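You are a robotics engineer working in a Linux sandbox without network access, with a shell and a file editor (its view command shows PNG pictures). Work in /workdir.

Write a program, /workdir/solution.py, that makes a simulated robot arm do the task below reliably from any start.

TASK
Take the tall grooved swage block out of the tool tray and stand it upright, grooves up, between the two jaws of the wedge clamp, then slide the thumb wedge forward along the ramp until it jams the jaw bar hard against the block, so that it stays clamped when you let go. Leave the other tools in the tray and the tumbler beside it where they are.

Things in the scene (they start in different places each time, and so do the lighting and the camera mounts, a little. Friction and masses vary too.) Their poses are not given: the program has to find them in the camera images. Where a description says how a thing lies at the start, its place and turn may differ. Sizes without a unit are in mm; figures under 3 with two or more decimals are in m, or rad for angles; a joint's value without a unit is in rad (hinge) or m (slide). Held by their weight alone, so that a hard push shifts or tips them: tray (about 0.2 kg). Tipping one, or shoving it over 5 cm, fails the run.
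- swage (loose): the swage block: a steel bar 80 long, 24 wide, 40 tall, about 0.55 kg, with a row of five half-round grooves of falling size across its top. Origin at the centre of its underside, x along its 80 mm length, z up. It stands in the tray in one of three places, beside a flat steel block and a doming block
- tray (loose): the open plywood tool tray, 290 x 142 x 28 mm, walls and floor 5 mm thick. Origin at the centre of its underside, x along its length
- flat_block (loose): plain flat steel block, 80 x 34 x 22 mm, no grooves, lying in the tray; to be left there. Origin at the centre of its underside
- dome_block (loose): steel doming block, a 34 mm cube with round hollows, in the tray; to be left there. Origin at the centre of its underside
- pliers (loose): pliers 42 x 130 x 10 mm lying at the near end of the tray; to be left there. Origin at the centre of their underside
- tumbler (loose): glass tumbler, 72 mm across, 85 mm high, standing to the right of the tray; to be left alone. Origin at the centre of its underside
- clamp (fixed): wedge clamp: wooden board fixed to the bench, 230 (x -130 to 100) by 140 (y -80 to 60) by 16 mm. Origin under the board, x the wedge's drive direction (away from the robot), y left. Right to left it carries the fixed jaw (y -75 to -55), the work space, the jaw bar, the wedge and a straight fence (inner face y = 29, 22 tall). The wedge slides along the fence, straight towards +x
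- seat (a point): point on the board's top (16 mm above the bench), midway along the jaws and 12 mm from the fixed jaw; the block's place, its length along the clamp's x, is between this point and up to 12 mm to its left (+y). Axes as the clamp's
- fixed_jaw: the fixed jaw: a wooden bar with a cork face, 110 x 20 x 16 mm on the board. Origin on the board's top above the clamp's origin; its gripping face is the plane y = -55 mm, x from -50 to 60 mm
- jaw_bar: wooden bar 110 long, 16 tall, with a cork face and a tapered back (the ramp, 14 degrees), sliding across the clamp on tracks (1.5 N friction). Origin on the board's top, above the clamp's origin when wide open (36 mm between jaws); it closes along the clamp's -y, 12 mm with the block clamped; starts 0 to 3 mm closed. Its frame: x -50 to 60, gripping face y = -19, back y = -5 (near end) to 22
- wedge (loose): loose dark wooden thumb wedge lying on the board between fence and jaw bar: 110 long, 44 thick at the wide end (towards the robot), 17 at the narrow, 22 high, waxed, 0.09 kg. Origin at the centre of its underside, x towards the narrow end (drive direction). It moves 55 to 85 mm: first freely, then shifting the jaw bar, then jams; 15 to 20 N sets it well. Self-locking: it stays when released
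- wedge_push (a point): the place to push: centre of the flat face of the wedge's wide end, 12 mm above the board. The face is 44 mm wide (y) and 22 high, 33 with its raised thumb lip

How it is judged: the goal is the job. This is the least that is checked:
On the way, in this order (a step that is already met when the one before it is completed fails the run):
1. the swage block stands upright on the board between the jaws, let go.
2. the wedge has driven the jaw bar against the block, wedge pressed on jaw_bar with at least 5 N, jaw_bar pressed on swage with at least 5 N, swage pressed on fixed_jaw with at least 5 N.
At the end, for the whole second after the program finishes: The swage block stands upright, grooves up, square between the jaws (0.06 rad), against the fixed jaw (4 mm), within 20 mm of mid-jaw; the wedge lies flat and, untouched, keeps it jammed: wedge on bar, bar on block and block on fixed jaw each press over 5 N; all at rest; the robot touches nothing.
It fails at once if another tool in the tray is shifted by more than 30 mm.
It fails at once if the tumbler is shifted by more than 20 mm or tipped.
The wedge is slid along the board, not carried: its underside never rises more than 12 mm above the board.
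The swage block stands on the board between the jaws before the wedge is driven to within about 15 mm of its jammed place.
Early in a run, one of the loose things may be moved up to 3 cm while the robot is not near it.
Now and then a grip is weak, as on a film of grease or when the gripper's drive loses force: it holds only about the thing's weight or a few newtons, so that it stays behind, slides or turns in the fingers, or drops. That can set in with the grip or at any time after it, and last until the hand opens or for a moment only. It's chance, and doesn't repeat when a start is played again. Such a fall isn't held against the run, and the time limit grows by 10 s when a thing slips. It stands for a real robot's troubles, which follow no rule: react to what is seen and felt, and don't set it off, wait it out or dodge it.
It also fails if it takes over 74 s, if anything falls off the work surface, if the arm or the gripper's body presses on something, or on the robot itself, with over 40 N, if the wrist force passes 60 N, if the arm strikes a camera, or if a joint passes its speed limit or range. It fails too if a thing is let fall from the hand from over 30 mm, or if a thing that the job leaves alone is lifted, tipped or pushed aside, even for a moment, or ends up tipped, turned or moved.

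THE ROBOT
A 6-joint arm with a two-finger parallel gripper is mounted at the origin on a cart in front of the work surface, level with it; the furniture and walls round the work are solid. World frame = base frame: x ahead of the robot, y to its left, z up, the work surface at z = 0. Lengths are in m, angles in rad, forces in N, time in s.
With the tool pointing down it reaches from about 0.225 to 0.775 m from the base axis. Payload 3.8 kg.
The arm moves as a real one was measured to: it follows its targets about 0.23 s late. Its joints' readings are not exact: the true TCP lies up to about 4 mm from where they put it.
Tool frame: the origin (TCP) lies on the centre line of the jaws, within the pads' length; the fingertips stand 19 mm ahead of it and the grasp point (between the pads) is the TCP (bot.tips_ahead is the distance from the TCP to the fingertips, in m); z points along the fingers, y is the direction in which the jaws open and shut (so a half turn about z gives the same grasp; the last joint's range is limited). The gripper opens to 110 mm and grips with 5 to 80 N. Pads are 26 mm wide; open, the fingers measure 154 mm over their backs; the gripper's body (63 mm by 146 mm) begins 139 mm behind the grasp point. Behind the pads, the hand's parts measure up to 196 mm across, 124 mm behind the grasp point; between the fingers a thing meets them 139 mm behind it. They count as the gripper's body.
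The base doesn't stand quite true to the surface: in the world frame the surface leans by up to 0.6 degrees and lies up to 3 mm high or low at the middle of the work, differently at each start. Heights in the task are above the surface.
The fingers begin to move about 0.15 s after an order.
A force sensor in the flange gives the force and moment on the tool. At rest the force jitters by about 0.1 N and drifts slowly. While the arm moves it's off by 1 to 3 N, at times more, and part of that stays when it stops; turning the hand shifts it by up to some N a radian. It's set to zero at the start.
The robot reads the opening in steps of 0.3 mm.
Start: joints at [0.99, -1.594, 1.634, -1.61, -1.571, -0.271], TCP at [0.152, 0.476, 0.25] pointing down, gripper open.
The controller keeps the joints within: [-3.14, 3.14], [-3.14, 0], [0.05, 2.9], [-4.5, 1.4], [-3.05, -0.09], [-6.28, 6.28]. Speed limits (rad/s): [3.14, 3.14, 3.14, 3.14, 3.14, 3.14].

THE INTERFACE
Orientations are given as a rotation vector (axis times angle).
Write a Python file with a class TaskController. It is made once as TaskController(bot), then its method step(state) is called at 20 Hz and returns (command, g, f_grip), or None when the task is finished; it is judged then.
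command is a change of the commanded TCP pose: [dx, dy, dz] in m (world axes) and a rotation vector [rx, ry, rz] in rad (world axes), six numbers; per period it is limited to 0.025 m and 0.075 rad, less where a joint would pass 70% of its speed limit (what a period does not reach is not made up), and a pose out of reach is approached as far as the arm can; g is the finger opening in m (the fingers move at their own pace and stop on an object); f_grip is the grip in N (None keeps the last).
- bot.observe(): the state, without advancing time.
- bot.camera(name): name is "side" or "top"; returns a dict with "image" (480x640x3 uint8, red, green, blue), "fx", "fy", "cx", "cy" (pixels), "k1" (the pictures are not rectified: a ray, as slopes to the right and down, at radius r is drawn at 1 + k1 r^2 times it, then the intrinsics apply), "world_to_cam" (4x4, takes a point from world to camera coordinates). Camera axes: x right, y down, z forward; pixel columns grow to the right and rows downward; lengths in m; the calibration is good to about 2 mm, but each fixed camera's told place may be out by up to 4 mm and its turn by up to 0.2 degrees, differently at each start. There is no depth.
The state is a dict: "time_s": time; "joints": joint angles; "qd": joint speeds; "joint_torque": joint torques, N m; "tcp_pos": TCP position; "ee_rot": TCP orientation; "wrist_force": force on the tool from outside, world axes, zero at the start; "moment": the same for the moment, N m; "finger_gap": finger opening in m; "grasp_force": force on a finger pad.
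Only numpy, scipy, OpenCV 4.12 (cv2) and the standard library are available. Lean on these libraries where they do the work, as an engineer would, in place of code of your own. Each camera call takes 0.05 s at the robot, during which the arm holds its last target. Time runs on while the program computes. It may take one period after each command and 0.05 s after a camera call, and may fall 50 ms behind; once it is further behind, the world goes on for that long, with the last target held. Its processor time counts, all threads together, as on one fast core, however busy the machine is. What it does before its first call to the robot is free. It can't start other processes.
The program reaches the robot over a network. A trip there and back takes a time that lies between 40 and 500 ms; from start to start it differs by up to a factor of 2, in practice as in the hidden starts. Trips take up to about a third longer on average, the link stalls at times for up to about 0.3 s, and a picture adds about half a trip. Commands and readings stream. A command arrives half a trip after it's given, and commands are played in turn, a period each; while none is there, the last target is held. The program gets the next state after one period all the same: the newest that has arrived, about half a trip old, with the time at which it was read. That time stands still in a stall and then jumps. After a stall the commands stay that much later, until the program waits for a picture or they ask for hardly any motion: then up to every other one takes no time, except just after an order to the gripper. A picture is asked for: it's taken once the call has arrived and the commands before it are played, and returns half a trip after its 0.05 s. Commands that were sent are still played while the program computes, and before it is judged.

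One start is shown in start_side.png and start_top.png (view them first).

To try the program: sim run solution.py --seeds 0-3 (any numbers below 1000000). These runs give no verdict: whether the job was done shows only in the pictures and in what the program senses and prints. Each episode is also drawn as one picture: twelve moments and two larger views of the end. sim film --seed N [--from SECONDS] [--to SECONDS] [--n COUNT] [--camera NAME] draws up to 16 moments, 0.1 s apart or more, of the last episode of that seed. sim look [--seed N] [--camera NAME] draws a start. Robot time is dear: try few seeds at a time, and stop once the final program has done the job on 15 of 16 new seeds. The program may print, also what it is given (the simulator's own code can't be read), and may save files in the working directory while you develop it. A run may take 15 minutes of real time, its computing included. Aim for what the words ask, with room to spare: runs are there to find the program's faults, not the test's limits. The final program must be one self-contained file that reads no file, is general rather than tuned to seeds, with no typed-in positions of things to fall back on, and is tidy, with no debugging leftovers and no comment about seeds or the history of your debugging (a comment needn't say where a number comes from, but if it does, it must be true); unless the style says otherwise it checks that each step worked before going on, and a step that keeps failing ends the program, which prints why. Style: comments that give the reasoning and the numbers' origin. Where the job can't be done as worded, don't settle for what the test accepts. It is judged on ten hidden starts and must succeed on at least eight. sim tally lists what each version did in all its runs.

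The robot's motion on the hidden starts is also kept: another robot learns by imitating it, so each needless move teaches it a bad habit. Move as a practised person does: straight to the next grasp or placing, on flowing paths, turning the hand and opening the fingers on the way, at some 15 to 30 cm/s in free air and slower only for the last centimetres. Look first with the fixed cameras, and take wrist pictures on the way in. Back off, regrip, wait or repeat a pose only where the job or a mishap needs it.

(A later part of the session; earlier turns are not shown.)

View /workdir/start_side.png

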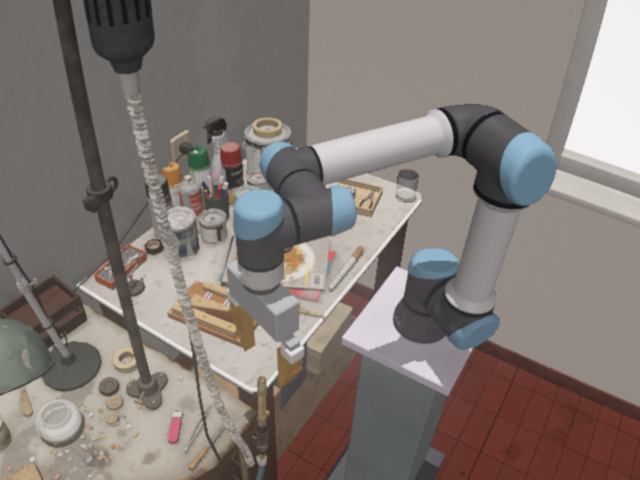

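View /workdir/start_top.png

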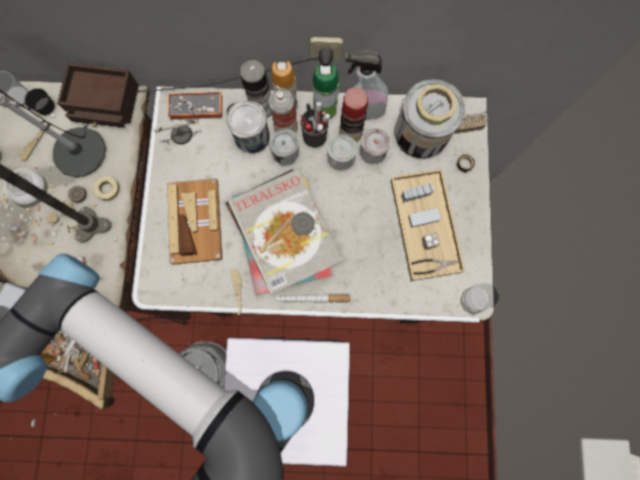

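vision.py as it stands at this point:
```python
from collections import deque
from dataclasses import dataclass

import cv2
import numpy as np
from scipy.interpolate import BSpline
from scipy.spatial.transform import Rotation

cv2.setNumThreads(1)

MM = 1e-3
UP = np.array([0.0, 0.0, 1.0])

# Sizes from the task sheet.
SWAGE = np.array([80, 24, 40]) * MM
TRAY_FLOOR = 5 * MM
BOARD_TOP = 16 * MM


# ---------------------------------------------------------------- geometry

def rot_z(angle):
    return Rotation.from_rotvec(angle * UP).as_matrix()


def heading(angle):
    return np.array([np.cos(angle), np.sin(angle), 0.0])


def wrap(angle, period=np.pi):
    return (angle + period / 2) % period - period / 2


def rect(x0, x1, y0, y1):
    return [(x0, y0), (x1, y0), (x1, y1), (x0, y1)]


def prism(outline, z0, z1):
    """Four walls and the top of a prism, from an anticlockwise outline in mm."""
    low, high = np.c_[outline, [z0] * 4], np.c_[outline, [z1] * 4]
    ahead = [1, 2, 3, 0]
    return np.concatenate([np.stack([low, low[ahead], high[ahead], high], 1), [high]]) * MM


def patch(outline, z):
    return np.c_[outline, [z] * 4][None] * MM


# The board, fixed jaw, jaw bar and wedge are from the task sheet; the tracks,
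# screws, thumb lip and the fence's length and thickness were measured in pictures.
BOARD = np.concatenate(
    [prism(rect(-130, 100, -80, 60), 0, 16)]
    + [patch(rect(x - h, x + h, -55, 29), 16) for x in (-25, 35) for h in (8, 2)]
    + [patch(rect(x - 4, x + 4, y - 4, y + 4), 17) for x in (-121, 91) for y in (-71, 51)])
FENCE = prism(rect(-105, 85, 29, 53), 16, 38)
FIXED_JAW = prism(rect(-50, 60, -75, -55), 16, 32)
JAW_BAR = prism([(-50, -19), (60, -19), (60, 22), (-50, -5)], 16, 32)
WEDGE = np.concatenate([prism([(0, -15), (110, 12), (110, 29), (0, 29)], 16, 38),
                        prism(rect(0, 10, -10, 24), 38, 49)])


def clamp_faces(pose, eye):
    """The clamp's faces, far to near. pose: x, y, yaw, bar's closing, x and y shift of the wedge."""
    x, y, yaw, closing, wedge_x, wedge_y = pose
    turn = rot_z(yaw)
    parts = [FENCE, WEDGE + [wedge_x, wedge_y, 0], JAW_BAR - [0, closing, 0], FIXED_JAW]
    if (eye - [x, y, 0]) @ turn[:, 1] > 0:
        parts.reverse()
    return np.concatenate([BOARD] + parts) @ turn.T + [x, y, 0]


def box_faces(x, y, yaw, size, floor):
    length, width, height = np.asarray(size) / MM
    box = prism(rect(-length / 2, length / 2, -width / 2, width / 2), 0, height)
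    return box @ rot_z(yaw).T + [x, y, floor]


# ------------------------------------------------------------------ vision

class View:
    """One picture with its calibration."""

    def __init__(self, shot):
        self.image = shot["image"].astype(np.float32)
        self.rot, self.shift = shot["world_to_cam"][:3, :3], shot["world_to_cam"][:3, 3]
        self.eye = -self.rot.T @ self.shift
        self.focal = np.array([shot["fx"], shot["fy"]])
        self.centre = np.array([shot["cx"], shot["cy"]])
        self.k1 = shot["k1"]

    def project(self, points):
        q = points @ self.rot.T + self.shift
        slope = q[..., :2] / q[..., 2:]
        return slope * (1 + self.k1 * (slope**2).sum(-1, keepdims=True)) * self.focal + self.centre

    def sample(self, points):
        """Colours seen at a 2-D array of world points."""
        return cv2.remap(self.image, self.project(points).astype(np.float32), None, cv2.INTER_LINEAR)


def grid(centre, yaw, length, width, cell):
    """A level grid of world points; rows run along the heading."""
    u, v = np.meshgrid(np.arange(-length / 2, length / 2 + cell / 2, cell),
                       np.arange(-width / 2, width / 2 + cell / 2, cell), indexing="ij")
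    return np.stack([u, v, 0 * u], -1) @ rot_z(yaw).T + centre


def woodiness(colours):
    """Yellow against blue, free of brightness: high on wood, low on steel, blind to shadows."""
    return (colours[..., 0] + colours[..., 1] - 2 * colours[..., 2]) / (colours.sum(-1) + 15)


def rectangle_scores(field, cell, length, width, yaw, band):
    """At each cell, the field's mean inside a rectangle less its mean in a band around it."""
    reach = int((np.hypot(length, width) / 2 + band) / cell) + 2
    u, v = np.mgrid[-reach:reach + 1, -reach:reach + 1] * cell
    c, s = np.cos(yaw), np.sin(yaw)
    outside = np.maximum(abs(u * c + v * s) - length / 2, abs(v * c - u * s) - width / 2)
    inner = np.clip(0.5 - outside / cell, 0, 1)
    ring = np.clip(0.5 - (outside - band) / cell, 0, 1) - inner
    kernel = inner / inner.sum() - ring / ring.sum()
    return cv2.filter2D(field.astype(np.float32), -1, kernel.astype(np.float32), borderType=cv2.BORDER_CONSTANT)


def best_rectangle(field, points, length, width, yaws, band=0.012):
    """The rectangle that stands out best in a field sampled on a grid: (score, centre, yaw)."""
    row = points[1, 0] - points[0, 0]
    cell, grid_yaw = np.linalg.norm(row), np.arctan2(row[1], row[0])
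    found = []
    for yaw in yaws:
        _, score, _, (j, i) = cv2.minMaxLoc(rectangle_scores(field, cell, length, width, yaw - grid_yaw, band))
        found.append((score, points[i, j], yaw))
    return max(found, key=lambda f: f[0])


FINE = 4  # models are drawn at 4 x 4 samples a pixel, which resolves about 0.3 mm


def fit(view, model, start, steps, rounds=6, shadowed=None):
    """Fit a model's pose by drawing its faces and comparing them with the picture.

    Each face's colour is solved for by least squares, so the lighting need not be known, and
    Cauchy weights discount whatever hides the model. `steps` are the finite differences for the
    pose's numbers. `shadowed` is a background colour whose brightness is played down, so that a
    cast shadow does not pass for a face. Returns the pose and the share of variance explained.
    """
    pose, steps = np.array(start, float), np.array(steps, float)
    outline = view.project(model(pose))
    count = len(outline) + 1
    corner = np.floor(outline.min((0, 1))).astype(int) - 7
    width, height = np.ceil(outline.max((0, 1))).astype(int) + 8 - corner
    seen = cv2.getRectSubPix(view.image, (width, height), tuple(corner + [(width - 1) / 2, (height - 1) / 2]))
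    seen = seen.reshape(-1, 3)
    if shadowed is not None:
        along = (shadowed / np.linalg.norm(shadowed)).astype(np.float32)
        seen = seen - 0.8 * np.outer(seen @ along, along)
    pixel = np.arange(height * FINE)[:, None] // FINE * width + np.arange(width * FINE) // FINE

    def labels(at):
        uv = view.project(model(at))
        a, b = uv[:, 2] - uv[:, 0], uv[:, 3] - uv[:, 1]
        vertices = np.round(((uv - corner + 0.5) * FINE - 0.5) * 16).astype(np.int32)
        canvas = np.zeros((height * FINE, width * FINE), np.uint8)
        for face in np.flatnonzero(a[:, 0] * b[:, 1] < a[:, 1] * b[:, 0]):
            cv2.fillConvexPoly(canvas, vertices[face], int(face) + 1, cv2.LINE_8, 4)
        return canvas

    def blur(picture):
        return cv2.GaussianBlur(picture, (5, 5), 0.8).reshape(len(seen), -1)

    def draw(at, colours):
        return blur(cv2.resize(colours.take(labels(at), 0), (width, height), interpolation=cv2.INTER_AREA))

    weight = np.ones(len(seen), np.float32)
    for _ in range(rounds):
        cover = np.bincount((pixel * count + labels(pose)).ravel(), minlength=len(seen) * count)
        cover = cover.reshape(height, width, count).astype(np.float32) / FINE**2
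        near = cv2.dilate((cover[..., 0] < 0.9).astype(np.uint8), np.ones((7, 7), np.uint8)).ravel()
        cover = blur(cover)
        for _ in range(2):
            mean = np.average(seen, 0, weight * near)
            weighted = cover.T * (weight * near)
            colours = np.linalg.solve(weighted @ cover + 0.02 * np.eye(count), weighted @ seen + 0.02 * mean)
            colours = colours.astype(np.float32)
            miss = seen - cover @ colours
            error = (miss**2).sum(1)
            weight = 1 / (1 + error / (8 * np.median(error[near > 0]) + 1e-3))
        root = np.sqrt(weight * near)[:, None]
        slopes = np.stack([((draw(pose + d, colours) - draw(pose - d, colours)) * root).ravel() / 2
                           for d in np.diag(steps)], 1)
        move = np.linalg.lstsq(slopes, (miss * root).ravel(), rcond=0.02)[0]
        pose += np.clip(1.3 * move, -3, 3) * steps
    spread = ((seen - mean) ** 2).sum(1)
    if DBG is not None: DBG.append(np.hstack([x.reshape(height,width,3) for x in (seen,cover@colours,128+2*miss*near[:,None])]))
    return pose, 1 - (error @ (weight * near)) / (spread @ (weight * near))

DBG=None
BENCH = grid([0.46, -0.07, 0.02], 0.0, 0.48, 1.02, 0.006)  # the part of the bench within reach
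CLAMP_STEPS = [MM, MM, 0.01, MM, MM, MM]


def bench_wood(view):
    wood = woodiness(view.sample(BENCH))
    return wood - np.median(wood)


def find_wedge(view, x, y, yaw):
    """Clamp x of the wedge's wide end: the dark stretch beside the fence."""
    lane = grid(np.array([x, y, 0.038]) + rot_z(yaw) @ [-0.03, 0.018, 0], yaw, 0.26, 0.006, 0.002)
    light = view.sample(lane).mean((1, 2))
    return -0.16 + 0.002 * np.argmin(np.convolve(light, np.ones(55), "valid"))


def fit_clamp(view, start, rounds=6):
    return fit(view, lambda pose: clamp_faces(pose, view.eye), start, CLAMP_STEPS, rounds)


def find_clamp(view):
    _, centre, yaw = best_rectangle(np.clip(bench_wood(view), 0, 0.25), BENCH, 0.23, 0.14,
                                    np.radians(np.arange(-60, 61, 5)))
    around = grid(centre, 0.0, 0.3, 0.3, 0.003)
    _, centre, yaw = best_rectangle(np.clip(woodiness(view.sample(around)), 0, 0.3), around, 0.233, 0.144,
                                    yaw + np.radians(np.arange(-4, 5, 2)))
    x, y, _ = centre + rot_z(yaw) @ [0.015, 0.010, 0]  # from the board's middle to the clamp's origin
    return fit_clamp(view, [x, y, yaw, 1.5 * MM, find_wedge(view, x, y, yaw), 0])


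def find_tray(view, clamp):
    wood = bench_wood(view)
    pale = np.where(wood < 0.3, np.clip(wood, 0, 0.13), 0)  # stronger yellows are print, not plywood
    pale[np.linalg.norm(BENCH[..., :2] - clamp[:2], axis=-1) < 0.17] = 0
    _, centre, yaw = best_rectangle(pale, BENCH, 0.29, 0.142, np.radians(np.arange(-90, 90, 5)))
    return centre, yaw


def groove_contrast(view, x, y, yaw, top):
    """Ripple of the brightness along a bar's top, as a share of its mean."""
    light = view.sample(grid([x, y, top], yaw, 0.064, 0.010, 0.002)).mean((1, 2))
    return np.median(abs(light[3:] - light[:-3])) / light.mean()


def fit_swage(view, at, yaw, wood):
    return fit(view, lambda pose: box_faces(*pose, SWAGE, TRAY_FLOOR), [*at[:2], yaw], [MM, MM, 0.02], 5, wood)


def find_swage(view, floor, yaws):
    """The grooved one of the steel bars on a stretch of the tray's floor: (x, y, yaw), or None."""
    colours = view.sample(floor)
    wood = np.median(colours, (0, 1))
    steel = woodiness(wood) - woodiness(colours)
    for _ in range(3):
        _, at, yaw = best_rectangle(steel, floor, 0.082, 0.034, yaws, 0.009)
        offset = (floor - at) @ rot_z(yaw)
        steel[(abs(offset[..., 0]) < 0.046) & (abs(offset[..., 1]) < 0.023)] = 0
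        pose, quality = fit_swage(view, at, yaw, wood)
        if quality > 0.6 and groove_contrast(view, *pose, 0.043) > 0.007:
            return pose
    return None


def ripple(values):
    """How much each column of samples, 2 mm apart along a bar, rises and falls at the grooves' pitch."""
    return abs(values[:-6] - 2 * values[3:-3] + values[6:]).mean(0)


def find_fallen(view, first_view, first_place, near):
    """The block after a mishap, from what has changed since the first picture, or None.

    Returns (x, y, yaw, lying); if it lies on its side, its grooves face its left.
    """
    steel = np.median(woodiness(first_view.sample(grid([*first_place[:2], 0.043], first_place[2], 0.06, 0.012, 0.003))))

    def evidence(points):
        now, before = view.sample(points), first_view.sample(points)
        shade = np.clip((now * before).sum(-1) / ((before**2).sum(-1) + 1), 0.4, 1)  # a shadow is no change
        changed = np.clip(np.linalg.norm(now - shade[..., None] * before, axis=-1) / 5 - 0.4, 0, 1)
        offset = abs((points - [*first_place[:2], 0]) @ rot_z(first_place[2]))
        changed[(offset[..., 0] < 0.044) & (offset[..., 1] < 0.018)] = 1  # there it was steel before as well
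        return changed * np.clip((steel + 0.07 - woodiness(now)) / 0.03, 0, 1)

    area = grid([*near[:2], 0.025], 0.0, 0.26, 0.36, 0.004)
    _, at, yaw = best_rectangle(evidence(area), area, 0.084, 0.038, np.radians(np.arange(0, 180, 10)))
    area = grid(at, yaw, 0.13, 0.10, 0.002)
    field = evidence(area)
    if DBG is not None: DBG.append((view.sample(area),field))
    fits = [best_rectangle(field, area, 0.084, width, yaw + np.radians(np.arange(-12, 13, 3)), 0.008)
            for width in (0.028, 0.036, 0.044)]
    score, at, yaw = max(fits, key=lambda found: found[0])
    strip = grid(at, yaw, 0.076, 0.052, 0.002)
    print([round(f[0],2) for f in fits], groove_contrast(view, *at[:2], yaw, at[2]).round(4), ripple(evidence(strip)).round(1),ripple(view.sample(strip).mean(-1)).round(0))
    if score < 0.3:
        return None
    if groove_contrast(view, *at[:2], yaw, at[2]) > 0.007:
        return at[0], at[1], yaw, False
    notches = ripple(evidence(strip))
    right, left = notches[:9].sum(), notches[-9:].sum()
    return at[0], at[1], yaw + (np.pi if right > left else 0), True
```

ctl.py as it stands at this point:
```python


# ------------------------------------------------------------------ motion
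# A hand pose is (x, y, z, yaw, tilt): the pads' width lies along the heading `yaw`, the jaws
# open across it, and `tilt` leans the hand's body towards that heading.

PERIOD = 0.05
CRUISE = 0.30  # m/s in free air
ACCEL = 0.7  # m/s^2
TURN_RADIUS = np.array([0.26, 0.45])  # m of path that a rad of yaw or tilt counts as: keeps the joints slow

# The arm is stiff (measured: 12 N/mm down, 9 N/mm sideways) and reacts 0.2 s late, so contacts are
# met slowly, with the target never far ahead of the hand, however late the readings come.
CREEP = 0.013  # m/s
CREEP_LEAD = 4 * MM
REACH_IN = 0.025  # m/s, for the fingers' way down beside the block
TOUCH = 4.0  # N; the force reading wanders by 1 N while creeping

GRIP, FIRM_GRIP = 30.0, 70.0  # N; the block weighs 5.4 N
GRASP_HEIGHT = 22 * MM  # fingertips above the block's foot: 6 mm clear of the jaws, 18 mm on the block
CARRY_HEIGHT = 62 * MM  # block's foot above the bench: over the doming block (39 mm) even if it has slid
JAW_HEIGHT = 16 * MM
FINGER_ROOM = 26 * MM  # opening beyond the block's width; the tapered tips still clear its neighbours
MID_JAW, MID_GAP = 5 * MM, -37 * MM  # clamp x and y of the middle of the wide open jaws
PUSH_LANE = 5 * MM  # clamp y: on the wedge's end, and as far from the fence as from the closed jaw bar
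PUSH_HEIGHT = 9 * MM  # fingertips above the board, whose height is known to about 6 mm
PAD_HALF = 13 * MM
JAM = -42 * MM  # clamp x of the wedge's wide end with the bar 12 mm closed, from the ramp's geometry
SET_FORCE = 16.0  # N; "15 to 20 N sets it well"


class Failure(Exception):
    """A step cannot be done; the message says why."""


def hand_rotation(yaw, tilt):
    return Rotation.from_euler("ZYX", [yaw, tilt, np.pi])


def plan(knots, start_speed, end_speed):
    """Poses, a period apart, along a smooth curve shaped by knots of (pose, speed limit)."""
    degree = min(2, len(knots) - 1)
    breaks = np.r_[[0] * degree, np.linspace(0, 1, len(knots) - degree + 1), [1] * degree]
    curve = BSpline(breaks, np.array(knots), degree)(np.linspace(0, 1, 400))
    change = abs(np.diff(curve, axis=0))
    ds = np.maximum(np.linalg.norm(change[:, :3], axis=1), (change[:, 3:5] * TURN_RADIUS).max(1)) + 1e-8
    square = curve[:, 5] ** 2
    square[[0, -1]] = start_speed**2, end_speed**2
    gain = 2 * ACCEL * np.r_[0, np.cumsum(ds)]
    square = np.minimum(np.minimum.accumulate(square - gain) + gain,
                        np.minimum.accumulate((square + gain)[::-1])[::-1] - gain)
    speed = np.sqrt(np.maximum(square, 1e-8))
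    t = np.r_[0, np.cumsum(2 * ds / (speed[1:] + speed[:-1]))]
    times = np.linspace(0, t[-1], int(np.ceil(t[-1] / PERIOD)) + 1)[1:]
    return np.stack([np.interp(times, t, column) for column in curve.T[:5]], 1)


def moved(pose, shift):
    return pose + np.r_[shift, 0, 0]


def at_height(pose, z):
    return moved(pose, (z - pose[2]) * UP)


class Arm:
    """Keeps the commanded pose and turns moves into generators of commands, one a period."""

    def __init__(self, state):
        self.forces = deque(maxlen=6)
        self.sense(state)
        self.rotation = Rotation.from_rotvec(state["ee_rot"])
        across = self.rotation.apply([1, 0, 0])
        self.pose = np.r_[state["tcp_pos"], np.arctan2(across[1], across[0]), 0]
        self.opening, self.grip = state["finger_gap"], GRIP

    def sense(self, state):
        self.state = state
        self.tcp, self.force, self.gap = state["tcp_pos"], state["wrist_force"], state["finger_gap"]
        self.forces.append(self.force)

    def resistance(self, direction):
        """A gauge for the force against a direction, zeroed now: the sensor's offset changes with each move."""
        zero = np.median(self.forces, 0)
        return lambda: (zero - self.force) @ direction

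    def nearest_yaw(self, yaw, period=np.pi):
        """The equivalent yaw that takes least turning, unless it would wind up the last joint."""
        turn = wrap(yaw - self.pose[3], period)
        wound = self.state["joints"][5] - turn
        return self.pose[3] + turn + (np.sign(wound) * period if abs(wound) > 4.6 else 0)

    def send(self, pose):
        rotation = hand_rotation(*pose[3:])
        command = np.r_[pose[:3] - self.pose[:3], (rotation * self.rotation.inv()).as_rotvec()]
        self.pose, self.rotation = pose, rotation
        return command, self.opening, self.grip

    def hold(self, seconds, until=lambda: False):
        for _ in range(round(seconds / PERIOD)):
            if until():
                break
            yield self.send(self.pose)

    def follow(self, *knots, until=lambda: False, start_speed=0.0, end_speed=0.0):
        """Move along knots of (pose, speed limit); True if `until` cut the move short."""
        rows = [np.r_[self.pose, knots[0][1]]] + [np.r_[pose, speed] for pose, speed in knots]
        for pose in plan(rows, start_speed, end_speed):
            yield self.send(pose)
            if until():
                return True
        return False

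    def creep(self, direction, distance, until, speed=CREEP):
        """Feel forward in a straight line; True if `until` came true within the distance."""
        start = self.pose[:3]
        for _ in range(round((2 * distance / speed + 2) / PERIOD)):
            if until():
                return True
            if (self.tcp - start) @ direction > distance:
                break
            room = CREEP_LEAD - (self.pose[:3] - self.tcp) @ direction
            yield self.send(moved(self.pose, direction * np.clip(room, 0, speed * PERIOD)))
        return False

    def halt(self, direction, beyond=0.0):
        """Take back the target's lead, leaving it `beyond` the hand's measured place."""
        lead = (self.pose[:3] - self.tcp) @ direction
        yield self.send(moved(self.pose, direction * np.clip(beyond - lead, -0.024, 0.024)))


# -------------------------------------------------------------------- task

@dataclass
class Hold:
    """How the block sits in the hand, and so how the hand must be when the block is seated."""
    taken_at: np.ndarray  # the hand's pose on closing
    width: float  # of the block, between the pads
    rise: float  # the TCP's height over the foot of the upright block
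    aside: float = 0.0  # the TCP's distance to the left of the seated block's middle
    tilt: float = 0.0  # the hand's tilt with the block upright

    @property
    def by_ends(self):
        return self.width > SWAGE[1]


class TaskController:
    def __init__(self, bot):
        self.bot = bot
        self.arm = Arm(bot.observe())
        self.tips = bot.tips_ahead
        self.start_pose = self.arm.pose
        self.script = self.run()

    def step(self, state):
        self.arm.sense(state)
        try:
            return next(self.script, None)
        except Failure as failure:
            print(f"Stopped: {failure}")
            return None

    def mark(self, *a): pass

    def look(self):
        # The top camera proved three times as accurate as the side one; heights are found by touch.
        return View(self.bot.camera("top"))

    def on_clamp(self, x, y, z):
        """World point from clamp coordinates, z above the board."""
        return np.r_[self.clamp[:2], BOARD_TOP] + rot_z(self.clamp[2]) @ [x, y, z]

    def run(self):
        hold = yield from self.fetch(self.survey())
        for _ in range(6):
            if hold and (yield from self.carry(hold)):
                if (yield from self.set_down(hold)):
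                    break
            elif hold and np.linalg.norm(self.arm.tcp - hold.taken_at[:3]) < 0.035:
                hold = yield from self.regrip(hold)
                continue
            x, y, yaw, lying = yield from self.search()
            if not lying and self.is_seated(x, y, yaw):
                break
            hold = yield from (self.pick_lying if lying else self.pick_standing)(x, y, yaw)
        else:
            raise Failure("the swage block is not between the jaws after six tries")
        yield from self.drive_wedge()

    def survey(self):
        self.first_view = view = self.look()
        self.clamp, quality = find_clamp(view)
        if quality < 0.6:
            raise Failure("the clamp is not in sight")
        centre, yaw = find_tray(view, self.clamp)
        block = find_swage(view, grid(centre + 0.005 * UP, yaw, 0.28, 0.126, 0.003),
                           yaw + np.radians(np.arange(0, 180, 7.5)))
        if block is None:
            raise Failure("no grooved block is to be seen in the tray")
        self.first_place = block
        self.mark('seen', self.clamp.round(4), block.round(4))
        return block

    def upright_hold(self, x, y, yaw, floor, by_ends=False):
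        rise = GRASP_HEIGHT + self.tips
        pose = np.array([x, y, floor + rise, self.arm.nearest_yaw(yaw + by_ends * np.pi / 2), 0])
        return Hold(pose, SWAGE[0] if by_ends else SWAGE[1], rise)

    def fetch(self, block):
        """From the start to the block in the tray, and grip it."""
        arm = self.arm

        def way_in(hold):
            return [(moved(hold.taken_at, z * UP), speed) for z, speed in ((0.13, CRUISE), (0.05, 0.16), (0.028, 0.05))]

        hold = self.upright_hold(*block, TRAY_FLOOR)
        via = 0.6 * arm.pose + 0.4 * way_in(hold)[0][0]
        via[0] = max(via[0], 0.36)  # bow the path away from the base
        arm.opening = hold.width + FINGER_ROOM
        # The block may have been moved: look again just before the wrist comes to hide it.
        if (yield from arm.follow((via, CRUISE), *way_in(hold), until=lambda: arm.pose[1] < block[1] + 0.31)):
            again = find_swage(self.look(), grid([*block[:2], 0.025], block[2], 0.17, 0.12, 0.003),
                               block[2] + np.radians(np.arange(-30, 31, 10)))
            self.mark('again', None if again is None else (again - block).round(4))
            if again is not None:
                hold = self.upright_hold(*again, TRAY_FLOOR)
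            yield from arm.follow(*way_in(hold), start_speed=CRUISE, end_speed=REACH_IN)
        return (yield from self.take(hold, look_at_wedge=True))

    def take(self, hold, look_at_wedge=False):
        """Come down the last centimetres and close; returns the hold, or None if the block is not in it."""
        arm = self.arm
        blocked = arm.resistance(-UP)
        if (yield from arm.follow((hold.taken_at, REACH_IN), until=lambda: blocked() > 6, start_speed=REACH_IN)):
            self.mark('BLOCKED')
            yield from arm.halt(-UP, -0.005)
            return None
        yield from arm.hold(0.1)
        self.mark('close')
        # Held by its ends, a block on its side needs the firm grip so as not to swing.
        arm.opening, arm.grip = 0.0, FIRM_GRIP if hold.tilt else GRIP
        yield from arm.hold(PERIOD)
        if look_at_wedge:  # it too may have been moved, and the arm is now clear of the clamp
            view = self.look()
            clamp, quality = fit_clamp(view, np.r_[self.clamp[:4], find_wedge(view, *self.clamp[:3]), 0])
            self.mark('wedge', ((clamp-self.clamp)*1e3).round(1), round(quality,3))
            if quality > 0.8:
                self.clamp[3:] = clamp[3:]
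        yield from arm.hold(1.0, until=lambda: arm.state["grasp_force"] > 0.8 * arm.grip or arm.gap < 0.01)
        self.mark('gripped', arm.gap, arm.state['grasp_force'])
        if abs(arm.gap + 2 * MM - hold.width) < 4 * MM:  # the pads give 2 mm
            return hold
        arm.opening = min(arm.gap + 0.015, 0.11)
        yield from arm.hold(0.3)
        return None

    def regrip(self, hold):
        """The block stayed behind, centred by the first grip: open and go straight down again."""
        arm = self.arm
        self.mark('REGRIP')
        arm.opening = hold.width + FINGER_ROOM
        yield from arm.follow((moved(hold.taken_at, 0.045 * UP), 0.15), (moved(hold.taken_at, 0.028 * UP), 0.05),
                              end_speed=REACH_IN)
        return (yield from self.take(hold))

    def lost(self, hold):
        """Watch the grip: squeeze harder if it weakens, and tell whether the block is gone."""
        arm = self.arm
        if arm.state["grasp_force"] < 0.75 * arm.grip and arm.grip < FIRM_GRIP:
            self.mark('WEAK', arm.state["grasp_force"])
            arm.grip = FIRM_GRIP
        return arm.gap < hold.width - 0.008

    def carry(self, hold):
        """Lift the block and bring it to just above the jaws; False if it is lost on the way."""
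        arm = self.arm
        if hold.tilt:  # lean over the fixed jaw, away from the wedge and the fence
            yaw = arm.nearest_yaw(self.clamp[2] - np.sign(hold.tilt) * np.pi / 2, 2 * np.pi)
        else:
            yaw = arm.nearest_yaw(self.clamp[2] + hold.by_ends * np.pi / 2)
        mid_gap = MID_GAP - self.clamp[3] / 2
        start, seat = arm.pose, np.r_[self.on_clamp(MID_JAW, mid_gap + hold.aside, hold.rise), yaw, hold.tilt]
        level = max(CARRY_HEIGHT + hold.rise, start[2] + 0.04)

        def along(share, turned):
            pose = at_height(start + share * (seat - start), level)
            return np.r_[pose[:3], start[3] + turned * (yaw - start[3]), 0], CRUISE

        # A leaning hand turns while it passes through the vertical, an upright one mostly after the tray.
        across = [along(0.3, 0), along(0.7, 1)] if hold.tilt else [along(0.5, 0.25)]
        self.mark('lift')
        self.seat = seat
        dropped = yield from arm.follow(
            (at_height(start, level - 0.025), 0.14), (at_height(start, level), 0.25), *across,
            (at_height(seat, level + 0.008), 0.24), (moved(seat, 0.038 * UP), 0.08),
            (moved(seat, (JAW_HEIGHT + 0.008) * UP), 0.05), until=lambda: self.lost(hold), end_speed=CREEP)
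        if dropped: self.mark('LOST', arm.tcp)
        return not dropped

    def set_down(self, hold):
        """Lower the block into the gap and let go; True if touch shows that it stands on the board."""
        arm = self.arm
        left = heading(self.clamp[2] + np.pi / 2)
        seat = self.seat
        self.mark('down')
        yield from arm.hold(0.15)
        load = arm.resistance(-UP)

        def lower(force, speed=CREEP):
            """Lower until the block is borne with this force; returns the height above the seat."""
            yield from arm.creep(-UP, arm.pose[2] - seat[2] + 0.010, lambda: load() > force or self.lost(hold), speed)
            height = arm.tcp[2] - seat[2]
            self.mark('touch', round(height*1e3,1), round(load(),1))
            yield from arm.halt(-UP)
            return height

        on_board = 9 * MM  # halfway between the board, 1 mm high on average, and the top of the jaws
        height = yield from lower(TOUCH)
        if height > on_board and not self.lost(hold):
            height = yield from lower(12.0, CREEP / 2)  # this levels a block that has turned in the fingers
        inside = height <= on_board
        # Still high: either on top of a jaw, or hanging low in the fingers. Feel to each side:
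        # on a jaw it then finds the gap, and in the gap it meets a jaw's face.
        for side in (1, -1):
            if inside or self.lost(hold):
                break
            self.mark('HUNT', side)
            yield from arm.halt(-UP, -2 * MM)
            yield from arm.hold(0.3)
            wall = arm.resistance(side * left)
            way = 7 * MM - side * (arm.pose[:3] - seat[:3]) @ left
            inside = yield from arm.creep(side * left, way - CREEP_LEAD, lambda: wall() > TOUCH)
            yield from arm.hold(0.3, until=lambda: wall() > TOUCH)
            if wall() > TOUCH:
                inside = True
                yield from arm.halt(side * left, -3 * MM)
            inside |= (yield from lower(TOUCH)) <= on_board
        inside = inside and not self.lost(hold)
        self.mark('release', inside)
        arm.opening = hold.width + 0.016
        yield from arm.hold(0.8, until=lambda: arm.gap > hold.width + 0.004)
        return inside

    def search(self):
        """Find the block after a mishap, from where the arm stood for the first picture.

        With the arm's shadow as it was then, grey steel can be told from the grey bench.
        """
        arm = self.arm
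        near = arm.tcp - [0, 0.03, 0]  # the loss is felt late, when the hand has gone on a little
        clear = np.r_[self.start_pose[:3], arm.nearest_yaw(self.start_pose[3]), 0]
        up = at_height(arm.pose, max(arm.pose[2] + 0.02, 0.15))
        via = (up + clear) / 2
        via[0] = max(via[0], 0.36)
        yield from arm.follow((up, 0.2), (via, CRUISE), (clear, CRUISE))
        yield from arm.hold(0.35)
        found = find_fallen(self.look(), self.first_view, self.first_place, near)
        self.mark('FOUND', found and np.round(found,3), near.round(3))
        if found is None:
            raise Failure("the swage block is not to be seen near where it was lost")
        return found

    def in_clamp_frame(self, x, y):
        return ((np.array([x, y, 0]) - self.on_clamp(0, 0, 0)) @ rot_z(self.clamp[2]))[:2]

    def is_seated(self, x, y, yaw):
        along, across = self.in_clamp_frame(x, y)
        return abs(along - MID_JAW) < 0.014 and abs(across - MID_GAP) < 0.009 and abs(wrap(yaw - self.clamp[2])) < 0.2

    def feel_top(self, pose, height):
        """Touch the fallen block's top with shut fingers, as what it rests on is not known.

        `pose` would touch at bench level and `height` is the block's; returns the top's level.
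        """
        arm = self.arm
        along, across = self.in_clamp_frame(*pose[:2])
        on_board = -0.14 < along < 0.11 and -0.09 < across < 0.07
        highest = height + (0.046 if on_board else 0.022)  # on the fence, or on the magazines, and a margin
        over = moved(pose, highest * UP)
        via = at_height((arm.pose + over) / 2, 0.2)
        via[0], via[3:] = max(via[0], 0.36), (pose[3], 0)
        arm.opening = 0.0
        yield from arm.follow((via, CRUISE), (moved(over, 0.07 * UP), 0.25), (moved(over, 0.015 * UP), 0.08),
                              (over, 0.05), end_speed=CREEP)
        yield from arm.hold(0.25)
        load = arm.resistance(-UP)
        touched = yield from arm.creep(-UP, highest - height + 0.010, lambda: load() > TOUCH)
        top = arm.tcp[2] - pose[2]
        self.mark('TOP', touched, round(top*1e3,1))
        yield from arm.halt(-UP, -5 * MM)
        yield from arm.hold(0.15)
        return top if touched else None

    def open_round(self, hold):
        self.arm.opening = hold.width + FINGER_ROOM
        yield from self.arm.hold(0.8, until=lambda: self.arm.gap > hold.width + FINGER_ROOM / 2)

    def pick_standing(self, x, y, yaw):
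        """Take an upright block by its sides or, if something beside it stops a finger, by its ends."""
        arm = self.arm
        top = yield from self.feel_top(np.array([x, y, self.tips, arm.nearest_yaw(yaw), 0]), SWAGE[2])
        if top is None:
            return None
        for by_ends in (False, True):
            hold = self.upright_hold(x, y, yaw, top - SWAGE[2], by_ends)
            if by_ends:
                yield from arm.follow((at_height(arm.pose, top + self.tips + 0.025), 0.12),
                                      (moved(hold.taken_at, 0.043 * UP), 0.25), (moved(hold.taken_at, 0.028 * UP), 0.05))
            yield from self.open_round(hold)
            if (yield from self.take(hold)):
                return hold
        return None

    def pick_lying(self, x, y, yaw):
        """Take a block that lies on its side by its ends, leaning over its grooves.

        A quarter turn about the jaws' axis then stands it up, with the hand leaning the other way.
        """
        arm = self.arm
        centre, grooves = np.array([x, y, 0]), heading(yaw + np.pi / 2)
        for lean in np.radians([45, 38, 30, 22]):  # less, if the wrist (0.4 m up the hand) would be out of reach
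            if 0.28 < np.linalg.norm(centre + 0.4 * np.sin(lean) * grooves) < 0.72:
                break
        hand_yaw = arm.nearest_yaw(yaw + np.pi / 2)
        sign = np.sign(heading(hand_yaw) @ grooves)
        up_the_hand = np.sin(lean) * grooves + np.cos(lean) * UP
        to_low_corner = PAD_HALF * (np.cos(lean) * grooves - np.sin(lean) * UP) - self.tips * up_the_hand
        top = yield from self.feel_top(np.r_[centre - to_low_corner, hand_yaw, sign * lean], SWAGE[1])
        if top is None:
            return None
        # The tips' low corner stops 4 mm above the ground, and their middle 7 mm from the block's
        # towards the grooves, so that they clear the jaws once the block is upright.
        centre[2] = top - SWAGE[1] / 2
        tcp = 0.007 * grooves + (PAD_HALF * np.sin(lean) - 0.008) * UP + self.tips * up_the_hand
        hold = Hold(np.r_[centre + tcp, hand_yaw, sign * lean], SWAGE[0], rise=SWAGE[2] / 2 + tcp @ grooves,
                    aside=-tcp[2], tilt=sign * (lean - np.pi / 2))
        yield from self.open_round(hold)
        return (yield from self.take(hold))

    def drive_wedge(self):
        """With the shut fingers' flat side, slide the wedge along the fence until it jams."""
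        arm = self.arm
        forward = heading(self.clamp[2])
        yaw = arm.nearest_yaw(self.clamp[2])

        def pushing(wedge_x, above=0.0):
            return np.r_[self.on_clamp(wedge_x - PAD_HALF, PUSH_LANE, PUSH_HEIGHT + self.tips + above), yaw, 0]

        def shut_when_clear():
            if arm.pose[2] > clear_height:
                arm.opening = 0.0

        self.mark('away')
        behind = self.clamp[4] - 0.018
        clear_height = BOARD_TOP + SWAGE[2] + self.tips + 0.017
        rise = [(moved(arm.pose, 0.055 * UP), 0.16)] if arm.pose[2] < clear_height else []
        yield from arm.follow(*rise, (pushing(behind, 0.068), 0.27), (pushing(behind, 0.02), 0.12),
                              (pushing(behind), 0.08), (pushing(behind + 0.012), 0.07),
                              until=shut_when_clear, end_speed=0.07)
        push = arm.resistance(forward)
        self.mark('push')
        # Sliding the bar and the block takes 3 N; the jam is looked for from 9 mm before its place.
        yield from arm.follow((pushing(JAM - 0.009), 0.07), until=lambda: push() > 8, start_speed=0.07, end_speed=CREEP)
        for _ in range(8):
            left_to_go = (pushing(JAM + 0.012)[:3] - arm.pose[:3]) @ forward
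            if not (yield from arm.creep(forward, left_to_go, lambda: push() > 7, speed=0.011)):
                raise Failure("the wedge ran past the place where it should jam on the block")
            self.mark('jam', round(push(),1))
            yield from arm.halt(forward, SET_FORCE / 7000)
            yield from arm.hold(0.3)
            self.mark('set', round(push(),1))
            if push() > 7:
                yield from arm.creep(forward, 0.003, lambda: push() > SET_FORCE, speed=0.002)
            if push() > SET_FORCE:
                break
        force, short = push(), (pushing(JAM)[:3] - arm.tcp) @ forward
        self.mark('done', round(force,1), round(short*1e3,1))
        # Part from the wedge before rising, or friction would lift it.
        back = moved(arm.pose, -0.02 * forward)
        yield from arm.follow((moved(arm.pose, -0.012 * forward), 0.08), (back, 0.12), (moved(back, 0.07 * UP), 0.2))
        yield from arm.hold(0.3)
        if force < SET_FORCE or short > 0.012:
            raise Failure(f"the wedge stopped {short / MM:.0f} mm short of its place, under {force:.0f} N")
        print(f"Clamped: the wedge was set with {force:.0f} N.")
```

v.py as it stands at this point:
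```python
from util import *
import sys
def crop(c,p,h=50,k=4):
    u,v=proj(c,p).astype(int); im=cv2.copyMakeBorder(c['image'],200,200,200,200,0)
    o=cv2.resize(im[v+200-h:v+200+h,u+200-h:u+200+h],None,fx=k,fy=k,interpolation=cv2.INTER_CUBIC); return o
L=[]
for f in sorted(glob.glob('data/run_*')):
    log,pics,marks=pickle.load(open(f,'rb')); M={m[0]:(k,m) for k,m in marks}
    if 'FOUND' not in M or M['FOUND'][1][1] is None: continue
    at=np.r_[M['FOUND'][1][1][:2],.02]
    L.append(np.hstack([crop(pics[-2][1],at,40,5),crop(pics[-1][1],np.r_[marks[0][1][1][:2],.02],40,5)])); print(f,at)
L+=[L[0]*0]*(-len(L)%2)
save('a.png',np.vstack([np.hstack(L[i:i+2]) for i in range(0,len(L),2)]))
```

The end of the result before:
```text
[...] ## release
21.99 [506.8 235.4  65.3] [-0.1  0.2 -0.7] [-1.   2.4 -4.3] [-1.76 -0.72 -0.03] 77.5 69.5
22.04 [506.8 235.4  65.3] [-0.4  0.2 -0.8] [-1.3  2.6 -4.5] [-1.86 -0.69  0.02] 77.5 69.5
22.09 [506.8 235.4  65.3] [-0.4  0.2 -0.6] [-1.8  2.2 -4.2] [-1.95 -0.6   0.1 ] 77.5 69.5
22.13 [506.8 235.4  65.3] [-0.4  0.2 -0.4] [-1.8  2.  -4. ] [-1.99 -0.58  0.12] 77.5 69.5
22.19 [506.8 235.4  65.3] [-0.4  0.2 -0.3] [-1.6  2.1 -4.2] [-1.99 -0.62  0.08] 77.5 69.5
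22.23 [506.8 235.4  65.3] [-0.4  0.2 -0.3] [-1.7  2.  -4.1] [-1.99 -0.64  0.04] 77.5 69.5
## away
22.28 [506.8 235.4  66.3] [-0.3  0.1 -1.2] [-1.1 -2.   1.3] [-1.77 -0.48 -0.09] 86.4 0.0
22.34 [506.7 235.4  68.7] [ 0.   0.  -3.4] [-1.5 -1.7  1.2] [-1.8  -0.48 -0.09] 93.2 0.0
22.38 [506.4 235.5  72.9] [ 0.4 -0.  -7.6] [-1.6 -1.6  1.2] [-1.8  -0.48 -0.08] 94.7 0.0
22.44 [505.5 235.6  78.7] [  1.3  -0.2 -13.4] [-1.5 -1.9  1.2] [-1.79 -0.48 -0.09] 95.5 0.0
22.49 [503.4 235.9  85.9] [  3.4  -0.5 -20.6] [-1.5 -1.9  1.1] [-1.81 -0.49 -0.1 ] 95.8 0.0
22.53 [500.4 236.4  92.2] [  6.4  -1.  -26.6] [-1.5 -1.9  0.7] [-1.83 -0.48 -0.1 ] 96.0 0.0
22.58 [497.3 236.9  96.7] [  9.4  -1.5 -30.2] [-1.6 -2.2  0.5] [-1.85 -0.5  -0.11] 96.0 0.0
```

```bash
cd /workdir; python3 - <<'E'
def rep(a,b):
    global s
    assert s.count(a)==1,a
    s=s.replace(a,b)
def between(a,b,new):
    global s
    i=s.index(a); j=s.index(b,i) if b else len(s); s=s[:i]+new+s[j:]
s=open('vision.py').read()
s='''"""Stand the swage block in the wedge clamp and drive the wedge home.

The top camera finds the clamp, the wedge and the block. The block is gripped by its sides,
carried across and lowered until it touches the board; then the shut fingers slide the wedge
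until it jams. Every step is checked by touch, and a block that slips is found and taken again.
"""
'''+s
rep("    if DBG is not None: DBG.append(np.hstack([x.reshape(height,width,3) for x in (seen,cover@colours,128+2*miss*near[:,None])]))\n","")
rep("\nDBG=None\n","\n\n")
rep("BOARD_TOP = 16 * MM\n","BOARD_TOP = JAW_HEIGHT = 16 * MM\nMID_JAW, MID_GAP = 5 * MM, -37 * MM  # clamp x and y of the middle of the wide open jaws\nPAD_HALF = 13 * MM\n")
rep("CLAMP_STEPS = [MM, MM, 0.01, MM, MM, MM]\n","GROOVED = 0.007  # groove contrast: measured 0.014 and more on the grooves, up to 0.003 on plain steel\n")
between("def fit_clamp","def find_clamp",'''def fit_clamp(view, x, y, yaw):
    start = [x, y, yaw, 1.5 * MM, find_wedge(view, x, y, yaw), 0]
    return fit(view, lambda pose: clamp_faces(pose, view.eye), start, [MM, MM, 0.01, MM, MM, MM])


''')
rep("    return fit_clamp(view, [x, y, yaw, 1.5 * MM, find_wedge(view, x, y, yaw), 0])","    return fit_clamp(view, x, y, yaw)")
rep("def find_clamp(view):\n",'def find_clamp(view):\n    """The clamp\'s pose and the quality of its fit, starting from the most wooden rectangle of its size."""\n')
rep("def find_tray(view, clamp):\n",'def find_tray(view, clamp):\n    """Centre and yaw of the tray: the plywood rectangle away from the clamp."""\n')
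between("def box_faces","# ----",'''def swage_faces(pose):
    """The faces of the block standing in the tray. pose: x, y, yaw."""
    return prism(rect(-40, 40, -12, 12), 0, 40) @ rot_z(pose[2]).T + [*pose[:2], TRAY_FLOOR]


''')
between("def fit_swage","def find_swage","")
rep("fit_swage(view, at, yaw, wood)","fit(view, swage_faces, [*at[:2], yaw], [MM, MM, 0.02], rounds=5, shadowed=wood)")
rep("groove_contrast(view, *pose, 0.043) > 0.007","groove_contrast(view, *pose, TRAY_FLOOR + SWAGE[2]) > GROOVED")
between("def ripple",None,'''@dataclass
class Fallen:
    """The block as seen after a mishap. What it rests on is not known, so its middle is only a ray."""
    seen_at: np.ndarray
    eye: np.ndarray
    yaw: float
    lying: bool  # on its side, with the grooves facing its left

    def middle(self, z):
        return self.seen_at + (self.eye - self.seen_at) * (z - self.seen_at[2]) / (self.eye[2] - self.seen_at[2])


def find_fallen(view, first_view, first_place, near):
    """Find the block near a point, as steel that the first picture did not show there."""
    on_block = grid([*first_place[:2], TRAY_FLOOR + SWAGE[2]], first_place[2], 0.06, 0.012, 0.003)
    steel = np.median(woodiness(first_view.sample(on_block)))

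    def evidence(points):
        now, before = view.sample(points), first_view.sample(points)
        shade = np.clip((now * before).sum(-1) / ((before**2).sum(-1) + 1), 0.4, 1)  # a shadow is no change
        changed = np.clip(np.linalg.norm(now - shade[..., None] * before, axis=-1) / 5 - 0.4, 0, 1)
        offset = abs((points - [*first_place[:2], 0]) @ rot_z(first_place[2]))
        changed[(offset[..., 0] < 0.044) & (offset[..., 1] < 0.018)] = 1  # there it was steel before as well
        return changed * np.clip((steel + 0.07 - woodiness(now)) / 0.03, 0, 1)

    area = grid([*near[:2], 0.025], 0.0, 0.26, 0.36, 0.004)
    _, at, yaw = best_rectangle(evidence(area), area, 0.084, 0.038, np.radians(np.arange(0, 180, 10)))
    area = grid(at, yaw, 0.13, 0.10, 0.002)
    field, yaws = evidence(area), yaw + np.radians(np.arange(-12, 13, 3))
    score, at, yaw, width = max(((*best_rectangle(field, area, 0.084, width, yaws, 0.008), width)
                                 for width in (0.028, 0.036, 0.044)), key=lambda found: found[0])
    if score < 0.3:
        raise Failure("the swage block is not to be seen near where it was lost")
    if groove_contrast(view, *at[:2], yaw, at[2]) > GROOVED:
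        return Fallen(at, view.eye, yaw, lying=False)
    # On its side, the grooves notch one of the outline's long edges.
    strip = evidence(grid(at, yaw, 0.076, 0.052, 0.002))
    notches = abs(strip[:-6] - 2 * strip[3:-3] + strip[6:]).mean(0)
    right, left = notches[:9].sum(), notches[-9:].sum()
    if width < 0.03 or max(right, left) < 1.2 * min(right, left):
        raise Failure("the swage block has fallen so that its grooves cannot be seen")
    return Fallen(at, view.eye, yaw + (np.pi if right > left else 0), lying=True)
''')
rep("\n\n# ---------------------------------------------------------------- geometry",'''

class Failure(Exception):
    """A step cannot be done; the message says why."""


# ---------------------------------------------------------------- geometry''')
open('vision.py','w').write(s)

s=open('ctl.py').read()
between('class Failure','def hand_rotation','')
rep("JAW_HEIGHT = 16 * MM\n",""); rep("PAD_HALF = 13 * MM\n","")
rep("MID_JAW, MID_GAP = 5 * MM, -37 * MM  # clamp x and y of the middle of the wide open jaws\n","")
rep("fit_clamp(view, np.r_[self.clamp[:4], find_wedge(view, *self.clamp[:3]), 0])","fit_clamp(view, *self.clamp[:3])")
rep("        self.script = self.run()\n","        self.first_view = self.first_place = self.clamp = self.seat = None\n        self.script = self.run()\n")
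between("        for _ in range(6):\n            if hold and","    def survey",'''        while True:
            if hold and (yield from self.carry(hold)):
                if (yield from self.set_down(hold)):
                    break
            elif hold and np.linalg.norm(self.arm.tcp - hold.taken_at[:3]) < 0.035:
                self.allow_retry()
                hold = yield from self.regrip(hold)
                continue
            block = yield from self.search()
            if self.is_seated(block):
                break
            self.allow_retry()
            hold = yield from (self.pick_lying if block.lying else self.pick_standing)(block)
        yield from self.drive_wedge()

    def allow_retry(self):
        self.retries += 1
        if self.retries > MAX_RETRIES or self.arm.state["time_s"] > LAST_RETRY:
            raise Failure(f"the swage block is still not between the jaws after {self.retries} tries")

''')
rep("        self.start_pose = self.arm.pose\n","        self.start_pose = self.arm.pose\n        self.retries = 0\n")
rep('class Hold:\n','class Hold:\n')
rep("# -------------------------------------------------------------------- task\n","# -------------------------------------------------------------------- task\n\n@@\n")
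i=s.index("GRIP, FIRM_GRIP ="); j=s.index("def hand_rotation")
block=s[i:j].rstrip(); s=s[:i].rstrip()+"\n\n\n"+s[j:]
rep("@@\n",block+"\nMAX_RETRIES = 4\nLAST_RETRY = 52.0  # s; a retry and the wedge take some 20 s of the 74\n\n")
rep('state["finger_gap"], GRIP','state["finger_gap"], None')
between("        found = find_fallen","    def drive_wedge",'''        block = find_fallen(self.look(), self.first_view, self.first_place, near)
        self.mark('FOUND', block.seen_at.round(3), round(block.yaw,2), block.lying, near.round(3))
        return block

    def in_clamp_frame(self, point):
        return (point - self.on_clamp(0, 0, 0)) @ rot_z(self.clamp[2])

    def is_seated(self, block):
        along, across, _ = self.in_clamp_frame(block.middle(BOARD_TOP + (JAW_HEIGHT + SWAGE[2]) / 2))
        self.mark('seated?', round(along,4), round(across,4), round(wrap(block.yaw - self.clamp[2]),2))
        return (not block.lying and abs(along - MID_JAW) < 0.014 and abs(across - MID_GAP) < 0.009
                and abs(wrap(block.yaw - self.clamp[2])) < 0.2)

    def feel_top(self, block, offset, yaw, tilt):
        """The level of the fallen block's top, or None, by a touch of the shut fingers.

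        `offset` leads from the point of the fingers that touches to the TCP.
        """
        arm = self.arm
        height = SWAGE[1] if block.lying else SWAGE[2]
        along, across, _ = self.in_clamp_frame(block.seen_at)
        on_board = -0.14 < along < 0.11 and -0.09 < across < 0.07
        rests_at_most = 0.046 if on_board else 0.028  # the fence (38 mm) or the magazines (20 mm), and a margin
        over = np.r_[block.middle(height)[:2], rests_at_most + height, yaw, tilt] + np.r_[offset, 0, 0]
        via = np.r_[at_height((arm.pose + over) / 2, 0.2)[:3], yaw, 0]
        arm.opening = 0.0
        yield from arm.follow((off_base(via), CRUISE), (moved(over, 0.07 * UP), 0.25), (moved(over, 0.015 * UP), 0.08),
                              (over, 0.05), end_speed=CREEP)
        yield from arm.hold(0.25)
        load = arm.resistance(-UP)
        touched = yield from arm.creep(-UP, rests_at_most + 0.010, lambda: load() > TOUCH)
        top = arm.tcp[2] - offset[2]
        self.mark('TOP', touched, round(top*1e3,1))
        yield from arm.halt(-UP, -5 * MM)
        yield from arm.hold(0.15)
        return top if touched else None

    def open_round(self, hold):
        self.arm.opening = hold.width + FINGER_ROOM
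        yield from self.arm.hold(0.8, until=lambda: self.arm.gap > hold.width + FINGER_ROOM / 2)

    def pick_standing(self, block):
        """Take an upright block by its sides or, if something beside it stops a finger, by its ends."""
        arm = self.arm
        top = yield from self.feel_top(block, self.tips * UP, arm.nearest_yaw(block.yaw), 0)
        if top is None:
            return None
        x, y, _ = block.middle(top - SWAGE[2] / 2)
        for by_ends in (False, True):
            hold = self.upright_hold(x, y, block.yaw, top - SWAGE[2], by_ends)
            if by_ends:
                yield from arm.follow((at_height(arm.pose, top + self.tips + 0.025), 0.12),
                                      (moved(hold.taken_at, 0.043 * UP), 0.25), (moved(hold.taken_at, 0.028 * UP), 0.05))
            yield from self.open_round(hold)
            if (yield from self.take(hold)):
                return hold
        return None

    def pick_lying(self, block):
        """Take a block that lies on its side by its ends, leaning over its grooves.

        A quarter turn about the jaws' axis then stands it up, with the hand leaning the other way.
        """
        grooves = heading(block.yaw + np.pi / 2)
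        for lean in np.radians([45, 38, 30, 22]):  # less, if the wrist (0.4 m up the hand) would be out of reach
            if 0.28 < np.linalg.norm(block.seen_at + 0.4 * np.sin(lean) * grooves) < 0.72:
                break
        yaw = self.arm.nearest_yaw(block.yaw + np.pi / 2)
        sign = np.sign(heading(yaw) @ grooves)
        tips_to_tcp = self.tips * (np.sin(lean) * grooves + np.cos(lean) * UP)
        low_corner_to_tips = PAD_HALF * (np.sin(lean) * UP - np.cos(lean) * grooves)
        top = yield from self.feel_top(block, low_corner_to_tips + tips_to_tcp, yaw, sign * lean)
        if top is None:
            return None
        # The tips go 7 mm to the grooved side of the block's middle, so that they clear the jaws
        # once it is upright, and their low corner 8 mm under it, which is 4 mm off the ground.
        tcp = 0.007 * grooves + (low_corner_to_tips[2] - 0.008) * UP + tips_to_tcp
        hold = Hold(np.r_[block.middle(top - SWAGE[1] / 2) + tcp, yaw, sign * lean], SWAGE[0],
                    rise=SWAGE[2] / 2 + tcp @ grooves, aside=-tcp[2], tilt=sign * (lean - np.pi / 2))
        yield from self.open_round(hold)
        return (yield from self.take(hold))

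''')
rep('''        via = (up + clear) / 2
        via[0] = max(via[0], 0.36)
        yield from arm.follow((up, 0.2), (via, CRUISE), (clear, CRUISE))''','''        yield from arm.follow((up, 0.2), (off_base((up + clear) / 2), CRUISE), (clear, CRUISE))''')
rep('''        via = 0.6 * arm.pose + 0.4 * way_in(hold)[0][0]
        via[0] = max(via[0], 0.36)  # bow the path away from the base
''','''        via = off_base(0.6 * arm.pose + 0.4 * way_in(hold)[0][0])
''')
rep("class Arm:",'''def off_base(pose):
    """A knot pushed outwards, so that the path bows round the base instead of skirting it."""
    return np.r_[max(pose[0], 0.36), pose[1:]]


class Arm:''')
rep("JAM + 0.012","JAM + 0.016"); rep("short > 0.012","short > 0.014")
open('ctl.py','w').write(s)
E
cat > t4.py <<'E'
exec(open('vision.py').read())
import glob,pickle,time
rng=np.random.default_rng(0); bad=0;n=0;T=[]
for f in sorted(glob.glob('old/run_1[45][07-9]*')+glob.glob('data/run_*')):
    log,pics,marks=pickle.load(open(f,'rb')); sw=marks[0][1][2]; v=View(pics[1][1])
    for k in range(12):
        a=rng.uniform(0,6.3); b=sw+[.03*np.cos(a),.03*np.sin(a),rng.uniform(-.3,.3)]
        t=time.time(); r=find_swage(v,grid([*b[:2],.025],b[2],.17,.12,.003),b[2]+np.radians(np.arange(-30,31,10))); T.append(time.time()-t); n+=1
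        if r is None or np.linalg.norm((r-sw)[:2])>.003 or abs(wrap(r[2]-sw[2]))>.05: bad+=1; print(f,round(a,1),r if r is None else (r-sw).round(3))
print(bad,n,np.mean(T),max(T))
for f in sorted(glob.glob('data/run_*')):
    log,pics,marks=pickle.load(open(f,'rb')); M={m[0]:m for k,m in marks}
    t=time.time();print(find_fallen(View(pics[-2][1]),View(pics[0][1]),M['seen'][2],M['FOUND'][2]),time.time()-t)
    d=cv2.morphologyEx((abs(pics[-2][1]['image'].astype(int)-pics[0][1]['image']).max(-1)>15).astype(np.uint8),cv2.MORPH_OPEN,np.ones((2,2)))[150:320,130:520]
    print([tuple(map(int,x)) for x in cv2.connectedComponentsWithStats(d)[2][1:] if x[4]>25])
E
OMP_NUM_THREADS=1 python3 t4.py
```

```text
0 228 0.012638583517911141 0.024948835372924805
Fallen(seen_at=array([0.44186603, 0.13276795, 0.025     ]), eye=array([ 0.14633795, -0.08805213,  1.36901828]), yaw=np.float64(0.5235987755982988), lying=False) 0.03076624870300293
[(95, 66, 26, 32, 338), (239, 88, 36, 24, 477)]
Fallen(seen_at=array([0.46513397, 0.14276795, 0.025     ]), eye=array([ 0.13267496, -0.08099496,  1.33622168]), yaw=np.float64(2.5132741228718345), lying=False) 0.030204296112060547
[(91, 73, 25, 34, 358), (220, 79, 35, 22, 501)]
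Fallen(seen_at=array([0.46913397, 0.08976795, 0.025     ]), eye=array([ 0.16572466, -0.06709955,  1.34879956]), yaw=np.float64(0.418879020478639), lying=True) 0.03078627586364746
[(120, 64, 14, 17, 138), (126, 73, 18, 25, 254), (281, 86, 33, 21, 372), (43, 139, 29, 31, 141)]
Fallen(seen_at=array([0.53993969, 0.14934202, 0.025     ]), eye=array([ 0.12414425, -0.07125478,  1.35520564]), yaw=np.float64(3.543018381548489), lying=True) 0.030907154083251953
[(91, 44, 26, 32, 438), (251, 87, 35, 29, 525)]
Fallen(seen_at=array([0.411, 0.017, 0.025]), eye=array([ 0.12540662, -0.06856581,  1.35209895]), yaw=np.float64(0.05235987755982989), lying=True) 0.03140735626220703
[(144, 74, 22, 32, 535), (232, 78, 41, 22, 458)]
```

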